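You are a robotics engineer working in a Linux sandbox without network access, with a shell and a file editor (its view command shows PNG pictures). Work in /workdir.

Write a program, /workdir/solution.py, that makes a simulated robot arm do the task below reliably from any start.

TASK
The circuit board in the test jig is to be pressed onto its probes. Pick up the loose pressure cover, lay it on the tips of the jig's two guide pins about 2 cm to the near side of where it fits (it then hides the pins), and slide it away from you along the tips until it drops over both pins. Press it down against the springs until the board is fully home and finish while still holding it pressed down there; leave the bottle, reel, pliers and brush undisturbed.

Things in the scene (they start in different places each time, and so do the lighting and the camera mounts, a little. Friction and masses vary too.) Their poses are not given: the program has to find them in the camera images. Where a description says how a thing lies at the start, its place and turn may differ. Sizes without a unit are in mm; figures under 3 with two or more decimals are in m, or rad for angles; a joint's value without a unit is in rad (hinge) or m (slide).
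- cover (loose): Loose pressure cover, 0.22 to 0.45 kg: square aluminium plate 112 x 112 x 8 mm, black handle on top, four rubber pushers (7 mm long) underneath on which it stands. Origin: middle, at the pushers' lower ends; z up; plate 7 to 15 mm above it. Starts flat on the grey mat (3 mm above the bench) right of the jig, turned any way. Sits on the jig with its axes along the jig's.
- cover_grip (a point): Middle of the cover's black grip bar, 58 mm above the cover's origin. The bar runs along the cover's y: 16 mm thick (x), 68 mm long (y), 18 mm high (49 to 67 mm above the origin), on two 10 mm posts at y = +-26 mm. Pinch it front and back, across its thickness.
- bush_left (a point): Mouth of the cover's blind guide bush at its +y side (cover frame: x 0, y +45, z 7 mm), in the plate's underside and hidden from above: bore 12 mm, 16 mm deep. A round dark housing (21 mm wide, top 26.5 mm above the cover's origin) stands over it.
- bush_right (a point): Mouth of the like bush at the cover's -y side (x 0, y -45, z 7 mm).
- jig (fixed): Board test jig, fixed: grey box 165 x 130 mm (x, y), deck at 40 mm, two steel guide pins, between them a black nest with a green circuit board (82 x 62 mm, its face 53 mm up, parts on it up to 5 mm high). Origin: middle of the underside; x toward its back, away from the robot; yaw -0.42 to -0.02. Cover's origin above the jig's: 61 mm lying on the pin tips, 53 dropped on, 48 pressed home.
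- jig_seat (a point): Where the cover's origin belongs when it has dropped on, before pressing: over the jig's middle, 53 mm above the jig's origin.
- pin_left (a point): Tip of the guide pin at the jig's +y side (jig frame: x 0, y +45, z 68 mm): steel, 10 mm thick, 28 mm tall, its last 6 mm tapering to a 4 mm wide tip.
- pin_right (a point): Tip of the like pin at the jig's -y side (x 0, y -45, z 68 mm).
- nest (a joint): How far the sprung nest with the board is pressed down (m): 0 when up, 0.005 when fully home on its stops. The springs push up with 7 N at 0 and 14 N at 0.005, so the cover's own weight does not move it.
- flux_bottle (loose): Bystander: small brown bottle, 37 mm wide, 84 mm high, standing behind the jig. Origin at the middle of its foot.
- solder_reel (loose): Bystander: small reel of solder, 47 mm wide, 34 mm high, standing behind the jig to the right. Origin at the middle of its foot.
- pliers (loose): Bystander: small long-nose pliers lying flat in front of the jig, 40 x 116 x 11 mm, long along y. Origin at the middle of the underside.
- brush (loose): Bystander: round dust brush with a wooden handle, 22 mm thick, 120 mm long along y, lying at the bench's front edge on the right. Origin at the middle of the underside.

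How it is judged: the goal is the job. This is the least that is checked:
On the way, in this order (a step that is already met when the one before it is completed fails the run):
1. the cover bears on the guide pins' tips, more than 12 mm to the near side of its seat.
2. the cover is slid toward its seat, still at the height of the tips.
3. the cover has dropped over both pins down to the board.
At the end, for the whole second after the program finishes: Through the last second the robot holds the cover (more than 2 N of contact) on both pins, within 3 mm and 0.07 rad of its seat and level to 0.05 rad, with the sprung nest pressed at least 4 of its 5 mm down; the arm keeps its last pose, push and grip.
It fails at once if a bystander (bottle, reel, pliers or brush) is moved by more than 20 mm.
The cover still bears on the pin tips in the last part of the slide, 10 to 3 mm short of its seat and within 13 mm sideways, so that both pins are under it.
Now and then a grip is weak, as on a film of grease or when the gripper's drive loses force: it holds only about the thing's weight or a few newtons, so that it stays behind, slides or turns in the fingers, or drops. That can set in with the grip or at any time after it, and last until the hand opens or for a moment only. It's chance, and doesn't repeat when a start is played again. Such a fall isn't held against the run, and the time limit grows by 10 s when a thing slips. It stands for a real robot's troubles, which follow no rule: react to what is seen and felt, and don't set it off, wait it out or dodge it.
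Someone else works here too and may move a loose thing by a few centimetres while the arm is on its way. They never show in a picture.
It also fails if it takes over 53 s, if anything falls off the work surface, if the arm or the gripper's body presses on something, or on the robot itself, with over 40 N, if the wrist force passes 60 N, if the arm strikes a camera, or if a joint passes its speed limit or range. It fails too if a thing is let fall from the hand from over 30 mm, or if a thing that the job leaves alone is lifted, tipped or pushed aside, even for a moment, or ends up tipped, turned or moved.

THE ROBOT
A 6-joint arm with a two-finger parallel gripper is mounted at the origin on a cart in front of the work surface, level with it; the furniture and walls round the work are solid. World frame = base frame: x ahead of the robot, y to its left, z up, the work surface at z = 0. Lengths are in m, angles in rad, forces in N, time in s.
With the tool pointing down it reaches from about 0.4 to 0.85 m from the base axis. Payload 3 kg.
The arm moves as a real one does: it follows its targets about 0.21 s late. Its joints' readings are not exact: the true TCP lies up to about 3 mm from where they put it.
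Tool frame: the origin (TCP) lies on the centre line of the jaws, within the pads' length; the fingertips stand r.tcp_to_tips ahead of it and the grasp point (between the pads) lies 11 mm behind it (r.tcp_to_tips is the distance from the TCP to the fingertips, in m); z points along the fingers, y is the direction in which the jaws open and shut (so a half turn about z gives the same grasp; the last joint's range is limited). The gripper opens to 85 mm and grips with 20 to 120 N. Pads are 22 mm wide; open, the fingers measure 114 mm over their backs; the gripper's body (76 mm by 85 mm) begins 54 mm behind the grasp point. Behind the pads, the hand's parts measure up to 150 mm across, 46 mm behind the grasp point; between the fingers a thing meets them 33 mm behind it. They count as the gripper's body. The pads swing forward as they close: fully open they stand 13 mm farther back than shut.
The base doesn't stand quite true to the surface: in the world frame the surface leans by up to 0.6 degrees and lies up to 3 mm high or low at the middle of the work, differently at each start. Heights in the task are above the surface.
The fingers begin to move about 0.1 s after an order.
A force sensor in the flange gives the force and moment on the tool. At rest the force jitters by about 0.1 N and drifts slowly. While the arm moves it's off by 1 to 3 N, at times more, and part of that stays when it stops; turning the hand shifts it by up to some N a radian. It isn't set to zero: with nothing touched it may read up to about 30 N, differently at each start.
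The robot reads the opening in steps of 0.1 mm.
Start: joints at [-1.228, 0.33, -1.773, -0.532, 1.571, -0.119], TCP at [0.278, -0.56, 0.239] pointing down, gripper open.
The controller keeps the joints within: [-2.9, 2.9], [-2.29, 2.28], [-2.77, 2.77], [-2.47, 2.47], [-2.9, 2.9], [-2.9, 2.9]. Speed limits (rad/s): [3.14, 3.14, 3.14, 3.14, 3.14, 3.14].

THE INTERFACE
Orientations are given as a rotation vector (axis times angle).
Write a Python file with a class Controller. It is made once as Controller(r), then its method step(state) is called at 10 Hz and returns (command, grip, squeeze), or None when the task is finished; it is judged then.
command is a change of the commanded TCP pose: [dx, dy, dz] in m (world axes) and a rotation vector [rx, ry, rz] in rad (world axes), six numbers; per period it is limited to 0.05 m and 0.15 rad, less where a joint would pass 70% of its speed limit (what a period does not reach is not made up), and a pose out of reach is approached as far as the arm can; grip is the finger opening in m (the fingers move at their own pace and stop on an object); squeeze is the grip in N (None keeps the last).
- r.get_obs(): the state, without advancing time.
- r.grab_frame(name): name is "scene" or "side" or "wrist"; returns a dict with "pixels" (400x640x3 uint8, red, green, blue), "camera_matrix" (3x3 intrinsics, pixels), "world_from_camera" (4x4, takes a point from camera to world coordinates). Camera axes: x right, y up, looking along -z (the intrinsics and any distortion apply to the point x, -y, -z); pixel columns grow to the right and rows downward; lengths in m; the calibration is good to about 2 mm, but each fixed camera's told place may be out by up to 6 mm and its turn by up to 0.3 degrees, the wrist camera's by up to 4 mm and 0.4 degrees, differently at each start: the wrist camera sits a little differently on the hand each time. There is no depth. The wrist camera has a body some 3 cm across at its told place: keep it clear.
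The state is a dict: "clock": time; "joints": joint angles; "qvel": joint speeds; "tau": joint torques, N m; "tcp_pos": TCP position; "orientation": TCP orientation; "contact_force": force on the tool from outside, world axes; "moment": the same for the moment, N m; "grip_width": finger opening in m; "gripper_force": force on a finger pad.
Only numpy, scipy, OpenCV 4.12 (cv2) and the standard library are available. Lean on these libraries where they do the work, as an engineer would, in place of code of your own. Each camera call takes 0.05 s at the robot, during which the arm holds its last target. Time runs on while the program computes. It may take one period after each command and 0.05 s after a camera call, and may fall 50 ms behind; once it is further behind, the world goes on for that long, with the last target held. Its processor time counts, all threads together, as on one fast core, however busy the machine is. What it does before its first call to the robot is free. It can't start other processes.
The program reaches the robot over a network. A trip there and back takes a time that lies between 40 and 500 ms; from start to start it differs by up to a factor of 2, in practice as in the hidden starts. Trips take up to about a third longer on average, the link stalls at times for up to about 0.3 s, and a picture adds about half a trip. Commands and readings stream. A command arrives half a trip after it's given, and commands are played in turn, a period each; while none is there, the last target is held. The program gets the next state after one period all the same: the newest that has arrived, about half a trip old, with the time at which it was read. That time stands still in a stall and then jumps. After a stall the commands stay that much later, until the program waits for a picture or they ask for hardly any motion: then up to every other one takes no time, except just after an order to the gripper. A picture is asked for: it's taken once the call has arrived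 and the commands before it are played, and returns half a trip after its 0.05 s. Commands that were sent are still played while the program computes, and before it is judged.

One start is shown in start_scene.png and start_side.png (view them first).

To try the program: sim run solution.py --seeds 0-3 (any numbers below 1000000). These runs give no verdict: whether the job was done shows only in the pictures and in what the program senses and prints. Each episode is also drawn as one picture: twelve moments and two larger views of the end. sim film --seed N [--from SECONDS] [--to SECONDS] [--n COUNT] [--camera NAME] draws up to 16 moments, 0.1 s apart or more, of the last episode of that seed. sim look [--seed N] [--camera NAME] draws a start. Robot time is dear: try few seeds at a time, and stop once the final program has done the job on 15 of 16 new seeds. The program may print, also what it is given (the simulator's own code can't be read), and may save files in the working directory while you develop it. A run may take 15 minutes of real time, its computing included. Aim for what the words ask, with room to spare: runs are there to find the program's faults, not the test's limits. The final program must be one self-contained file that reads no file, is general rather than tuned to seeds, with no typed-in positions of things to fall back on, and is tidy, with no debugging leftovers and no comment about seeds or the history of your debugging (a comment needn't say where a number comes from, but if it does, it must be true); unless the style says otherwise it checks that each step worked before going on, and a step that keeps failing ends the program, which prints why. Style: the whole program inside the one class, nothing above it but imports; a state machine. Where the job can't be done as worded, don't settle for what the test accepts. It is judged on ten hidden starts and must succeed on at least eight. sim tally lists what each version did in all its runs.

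View /workdir/start_scene.png

View /workdir/start_side.png

```bash
cd /workdir; ls -la; sim --help; sim run --help; sim look --help; sim film --help; python3 -V; nproc
```

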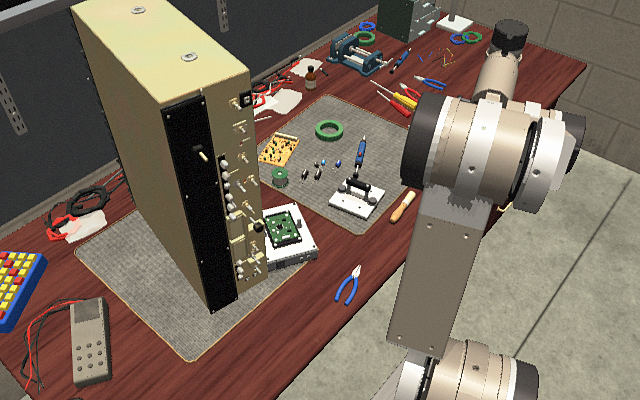

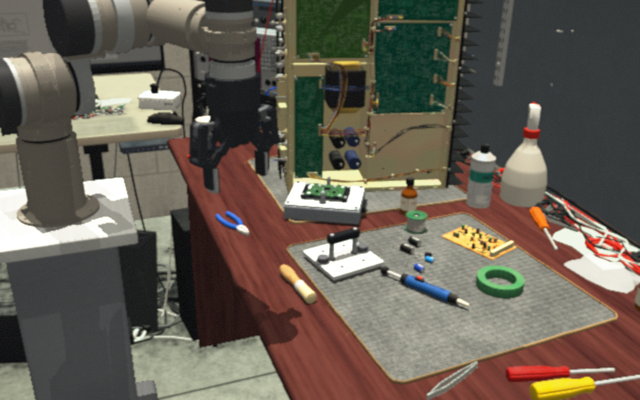

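```text
total 896
drwxr-xr-x  3 agent agent   4096 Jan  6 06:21 .
drwxr-xr-x 23 root  root    4096 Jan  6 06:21 ..
drwxr-xr-x  2 agent agent   4096 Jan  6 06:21 pics
-rw-r--r--  1 agent agent 505565 Jan  1  1970 start_scene.png
-rw-r--r--  1 agent agent 393925 Jan  1  1970 start_side.png
usage: sim [-h] {run,look,film,tally} ...

positional arguments:
  {run,look,film,tally}

options:
  -h, --help            show this help message and exit
usage: sim run [-h] [--seeds SEEDS] [--film] program

positional arguments:
  program

options:
  -h, --help     show this help message and exit
  --seeds SEEDS
  --film
usage: sim look [-h] [--seed SEED] [--camera CAMERA]

options:
  -h, --help       show this help message and exit
  --seed SEED
  --camera CAMERA
usage: sim film [-h] [--seed SEED] [--from START] [--to STOP] [--n N]
                [--camera CAMERA]

options:
  -h, --help       show this help message and exit
  --seed SEED
  --from START
  --to STOP
  --n N
  --camera CAMERA
Python 3.13.15
4
```

```bash
cd /workdir; mkdir -p d; cat > p0.py <<'E'
import numpy as np, cv2, pickle, time, os
class Controller:
    def __init__(s,r):
        s.r=r; print([a for a in dir(r) if not a.startswith('_')], r.tcp_to_tips)
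        s.k=0
    def step(s,st):
        np.set_printoptions(precision=4,suppress=True)
        print(st)
        out={}
        for n in ("scene","side","wrist"):
            f=s.r.grab_frame(n); out[n]=f
            print(n,{k:v for k,v in f.items() if k!='pixels'}, s.r.get_obs()['clock'])
        out['st']=st
        pickle.dump(out,open('d/p0_%d.pkl'%len(os.listdir('d')),'wb'))
        return None
E
sim run p0.py --seeds 0; sim look --seed 1 --camera wrist; ls pics d
```

```text
seed 0: ran (1.68 s)
  peaks (forces smoothed over 0.04 s; joint_speed as a share of its limit): {'wrist_N': 0.02, 'joint_speed': 0.0}
  printed:
    ['Unreachable', 'get_obs', 'grab_frame', 'tcp_to_tips'] 0.008
    {'clock': 0.0, 'joints': array([-1.228 ,  0.3304, -1.7733, -0.5317,  1.5708, -0.119 ]), 'qvel': array([ 0.0005, -0.0001, -0.0011, -0.0005, -0.0011, -0.    ]), 'tau': array([ -0.081 , -49.0161,  23.098 ,  -5.6672,  -0.0024,   0.0099]), 'tcp_pos': array([ 0.2784, -0.5593,  0.2387]), 'orientation': array([-2.6703,  1.6536,  0.0015]), 'contact_force': array([  5.2735,  10.1193, -16.9489]), 'moment': array([ 0.3149, -0.0179,  0.0887]), 'gripper_force': 0.0, 'grip_width': 0.085344}
    scene {'camera_matrix': array([[535.2955,   0.    , 311.5446],
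           [  0.    , 535.2955, 206.7473],
           [  0.    ,   0.    ,   1.    ]]), 'world_from_camera': array([[-0.7965,  0.4257, -0.4294, -0.0567],
           [-0.6042, -0.5857,  0.5402,  0.4087],
           [-0.0216,  0.6897,  0.7237,  1.0277],
           [ 0.    ,  0.    ,  0.    ,  1.    ]])} 0.1
    side {'camera_matrix': array([[643.4156,   0.    , 331.1378],
           [  0.    , 643.4156, 205.7014],
           [  0.    ,   0.    ,   1.    ]]), 'world_from_camera': array([[ 0.918 ,  0.1755, -0.3557,  0.0636],
           [-0.3959,  0.3507, -0.8487, -1.4159],
           [-0.0242,  0.9199,  0.3915,  0.5874],
           [ 0.    ,  0.    ,  0.    ,  1.    ]])} 0.225
    wrist {'camera_matrix': array([[391.9834,   0.    , 326.1069],
           [  0.    , 391.9834, 200.8879],
           [  0.    ,   0.    ,   1.    ]]), 'world_from_camera': array([[-0.8949,  0.4239,  0.1398,  0.3261],
           [-0.4463, -0.8497, -0.2806, -0.6252],
           [-0.0002, -0.3135,  0.9496,  0.3729],
           [ 0.    ,  0.    ,  0.    ,  1.    ]])} 0.3583
1 run
picture: /workdir/pics/look_1.png
d:
p0_0.pkl

pics:
look_1.png
```

```bash
cd /workdir; cat > v.py <<'E'
import pickle,cv2,sys,numpy as np
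d=pickle.load(open('d/p0_0.pkl','rb'))
for n in ("scene","side","wrist"):
    cv2.imwrite(f'pics/{n}.png',cv2.resize(d[n]['pixels'][...,::-1],None,fx=2,fy=2,interpolation=cv2.INTER_CUBIC))
from scipy.spatial.transform import Rotation as R
T=np.eye(4);T[:3,:3]=R.from_rotvec(d['st']['orientation']).as_matrix();T[:3,3]=d['st']['tcp_pos']
np.set_printoptions(precision=4,suppress=True)
print(T);print(np.linalg.inv(T)@d['wrist']['world_from_camera'])
def hit(f,u,v,z):
    K=f['camera_matrix'];W=f['world_from_camera']
    r=W[:3,:3]@np.array([(u-K[0,2])/K[0,0],-(v-K[1,2])/K[1,1],-1]);return W[:3,3]+r*(z-W[2,3])/r[2]
for n,p in dict(jig=(327,190,.053),cover=(343,257,.018),front=(290,185,0),front2=(440,185,0)).items(): print(n,hit(d['side'],*p))
print(hit(d['scene'],213,312,0),hit(d['scene'],268,287,0),hit(d['scene'],283,226,0.053))
E
python3 v.py
```

View /workdir/pics/wrist.png

View /workdir/pics/side.png

View /workdir/pics/scene.png

```text
[[ 0.4456 -0.8952 -0.0004  0.2784]
 [-0.8952 -0.4456  0.0011 -0.5593]
 [-0.0012 -0.0001 -1.      0.2387]
 [ 0.      0.      0.      1.    ]]
[[ 0.0008  0.95    0.3123  0.08  ]
 [ 1.     -0.0008 -0.0002 -0.0133]
 [ 0.      0.3123 -0.95   -0.1343]
 [ 0.      0.      0.      1.    ]]
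jig [ 0.5765 -0.1703  0.053 ]
cover [ 0.5025 -0.4204  0.018 ]
front [0.5569 0.0273 0.    ]
front2 [ 0.8928 -0.1431  0.    ]
[0.5348 0.0316 0.    ] [ 0.4792 -0.0934  0.    ] [ 0.5387 -0.2263  0.053 ]
```

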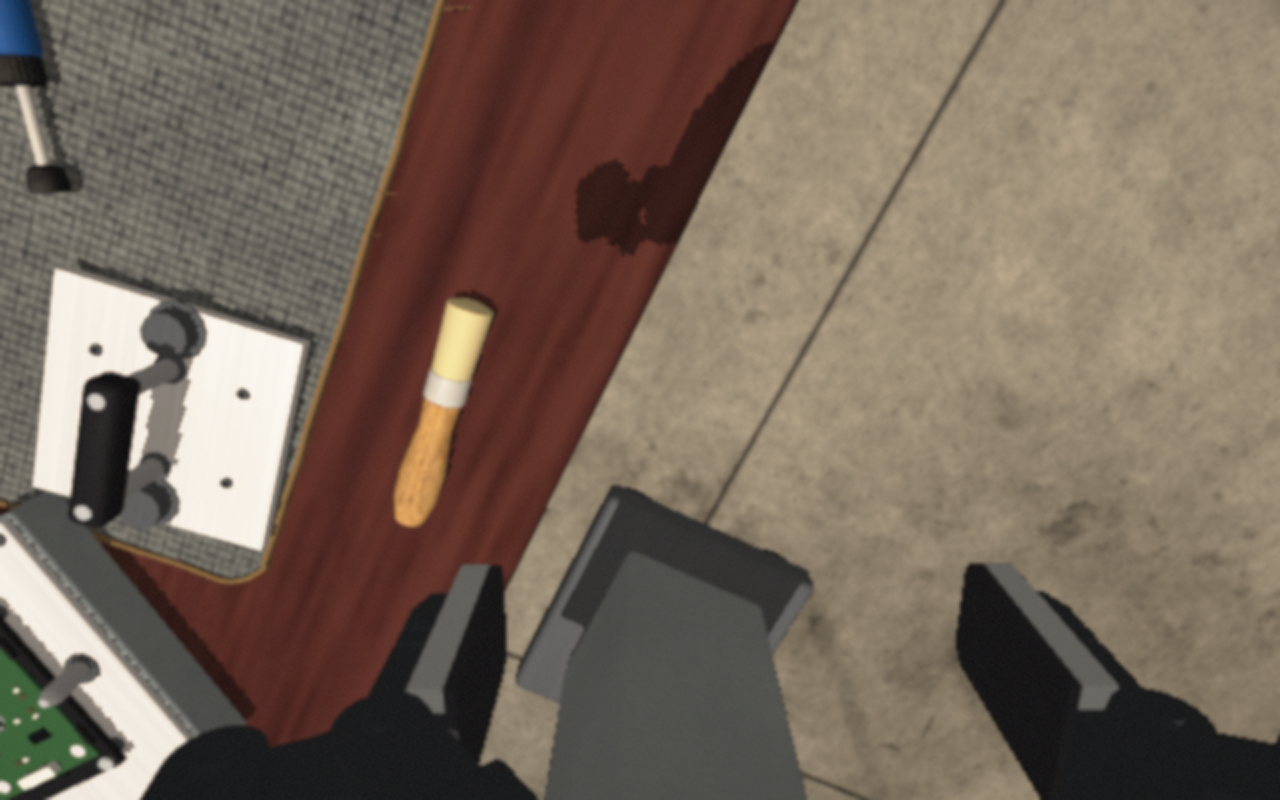

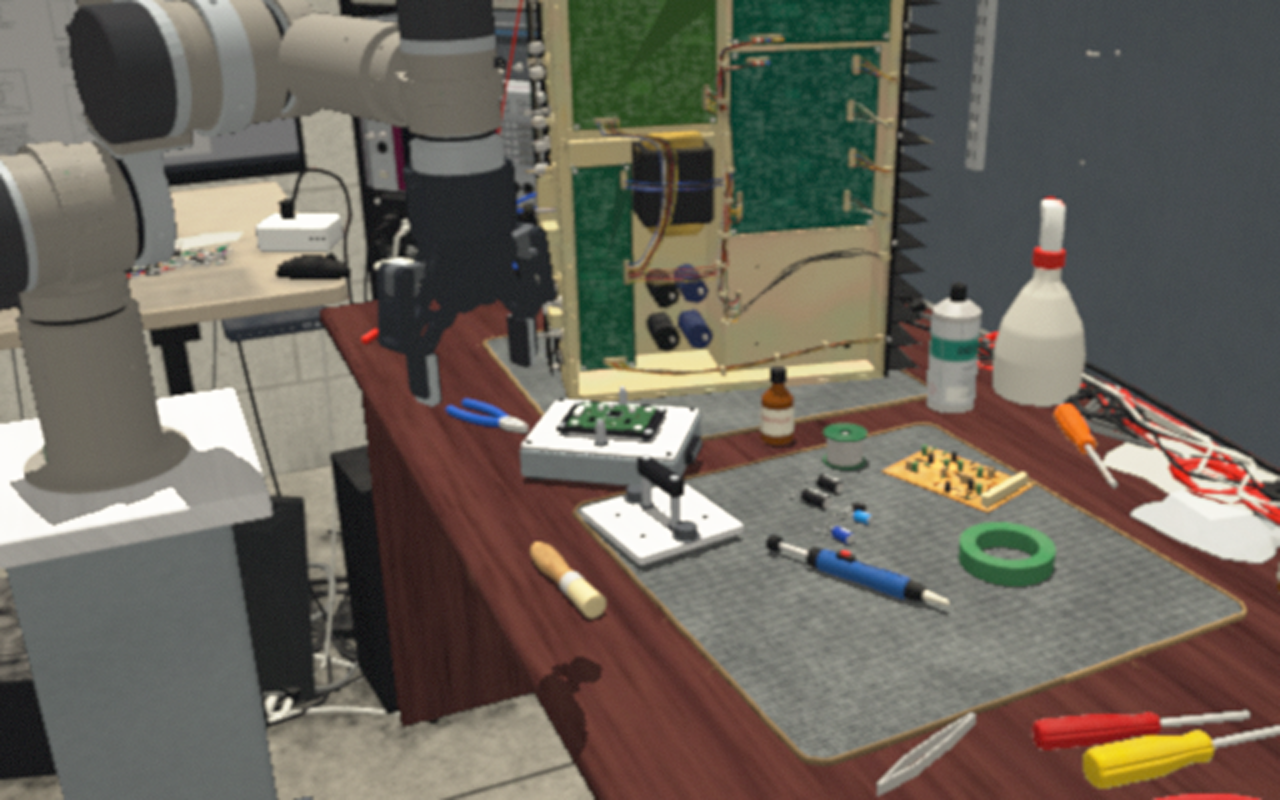

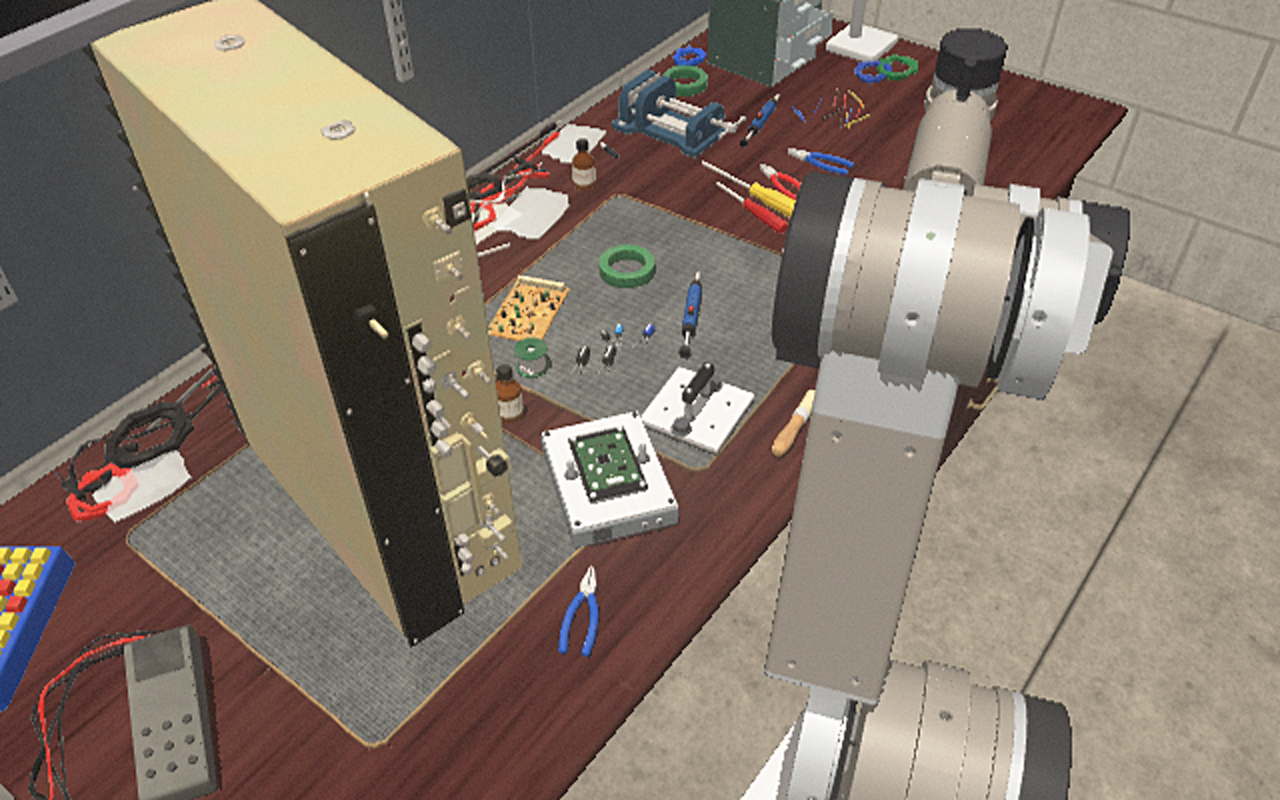

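```bash
cd /workdir; sim run p0.py --seeds 1-8 | grep -E "^seed|clock"|cut -c1-80; cat > v.py <<'E'
import pickle,cv2,sys,numpy as np
D=[pickle.load(open(f'd/p0_{i}.pkl','rb')) for i in range(9)]
for n,sl in (("scene",np.s_[120:330,180:460]),("side",np.s_[130:340,200:480])):
    ims=[cv2.resize(d[n]['pixels'][...,::-1][sl],None,fx=2,fy=2,interpolation=cv2.INTER_CUBIC) for d in D]
    cv2.imwrite(f'pics/{n}.png',np.vstack([np.hstack(ims[i:i+3]) for i in (0,3,6)]))
def hit(f,u,v,z):
    K=f['camera_matrix'];W=f['world_from_camera']
    r=W[:3,:3]@np.array([(u-K[0,2])/K[0,0],-(v-K[1,2])/K[1,1],-1]);return W[:3,3]+r*(z-W[2,3])/r[2]
d=D[0]
print(hit(d['scene'],206,321,0),hit(d['scene'],260,285,0),hit(d['side'],289,198,0),hit(d['side'],443,188,0),hit(d['side'],306,208,.053),hit(d['side'],331,260,.018))
for d in D: print(d['side']['world_from_camera'][:3,3],d['scene']['world_from_camera'][:3,3],d['wrist']['world_from_camera'][:3,3],d['wrist']['camera_matrix'][0])
E
python3 v.py
```

View /workdir/pics/side.png

View /workdir/pics/scene.png

```text
seed 1: ran (1.69 s)
    {'clock': 0.0, 'joints': array([-1.2282,  0.3304, -1.7733, -0.5317,  1.5708,
seed 2: ran (1.82 s)
    {'clock': 0.0, 'joints': array([-1.2279,  0.3304, -1.7733, -0.5317,  1.5708,
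seed 3: ran (1.65 s)
    {'clock': 0.0, 'joints': array([-1.2278,  0.3304, -1.7733, -0.5317,  1.5708,
seed 4: ran (1.67 s)
    {'clock': 0.0, 'joints': array([-1.2281,  0.3304, -1.7733, -0.5317,  1.5708,
seed 5: ran (1.91 s)
    {'clock': 0.0, 'joints': array([-1.2279,  0.3304, -1.7733, -0.5317,  1.5708,
seed 6: ran (1.7 s)
    {'clock': 0.0, 'joints': array([-1.2281,  0.3304, -1.7733, -0.5317,  1.5708,
seed 7: ran (1.73 s)
    {'clock': 0.0, 'joints': array([-1.2279,  0.3304, -1.7733, -0.5317,  1.5708,
seed 8: ran (1.66 s)
    {'clock': 0.0, 'joints': array([-1.2281,  0.3304, -1.7733, -0.5317,  1.5708,
[0.53097011 0.05761312 0.        ] [ 0.49792927 -0.0866372   0.        ] [ 0.52507885 -0.05339598  0.        ] [ 0.88846752 -0.16375977  0.        ] [ 0.49672638 -0.24494473  0.053     ] [ 0.47710311 -0.4215729   0.018     ]
[ 0.06359528 -1.415915    0.58738936] [-0.05667871  0.40865885  1.02768153] [ 0.32605404 -0.62518043  0.37292358] [391.98342229   0.         326.10694368]
[ 0.08618258 -1.40729891  0.61830374] [-0.03219126  0.4333142   1.0278652 ] [ 0.32592213 -0.62524946  0.37292247] [391.98342229   0.         326.10694368]
[ 0.08509208 -1.41688275  0.59997959] [-0.06333753  0.4069134   1.03280357] [ 0.32608802 -0.62516353  0.37292142] [391.98342229   0.         326.10694368]
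[ 0.05715179 -1.41687379  0.59553188] [-0.06219839  0.42277693  1.02764776] [ 0.32613027 -0.62514181  0.37292317] [391.98342229   0.         326.10694368]
[ 0.07373581 -1.40527357  0.62231165] [-0.03931856  0.43840296  1.05040123] [ 0.32593596 -0.6252419   0.37292236] [391.98342229   0.         326.10694368]
[ 0.09214128 -1.4229389   0.58946917] [-0.0497653   0.43322044  1.02776336] [ 0.32607713 -0.62516912  0.37292189] [391.98342229   0.         326.10694368]
[ 0.07074715 -1.41876297  0.61887723] [-0.03163991  0.44041331  1.05408424] [ 0.32594318 -0.62523859  0.37292244] [391.98342229   0.         326.10694368]
[ 0.06257152 -1.43635836  0.57505939] [-0.07556727  0.4127509   1.0222479 ] [ 0.32611666 -0.62514804  0.37292123] [391.98342229   0.         326.10694368]
[ 0.0941136  -1.40402109  0.61008583] [-0.06810125  0.43469587  1.04239839] [ 0.32596436 -0.62522892  0.37292137] [391.98342229   0.         326.10694368]
```

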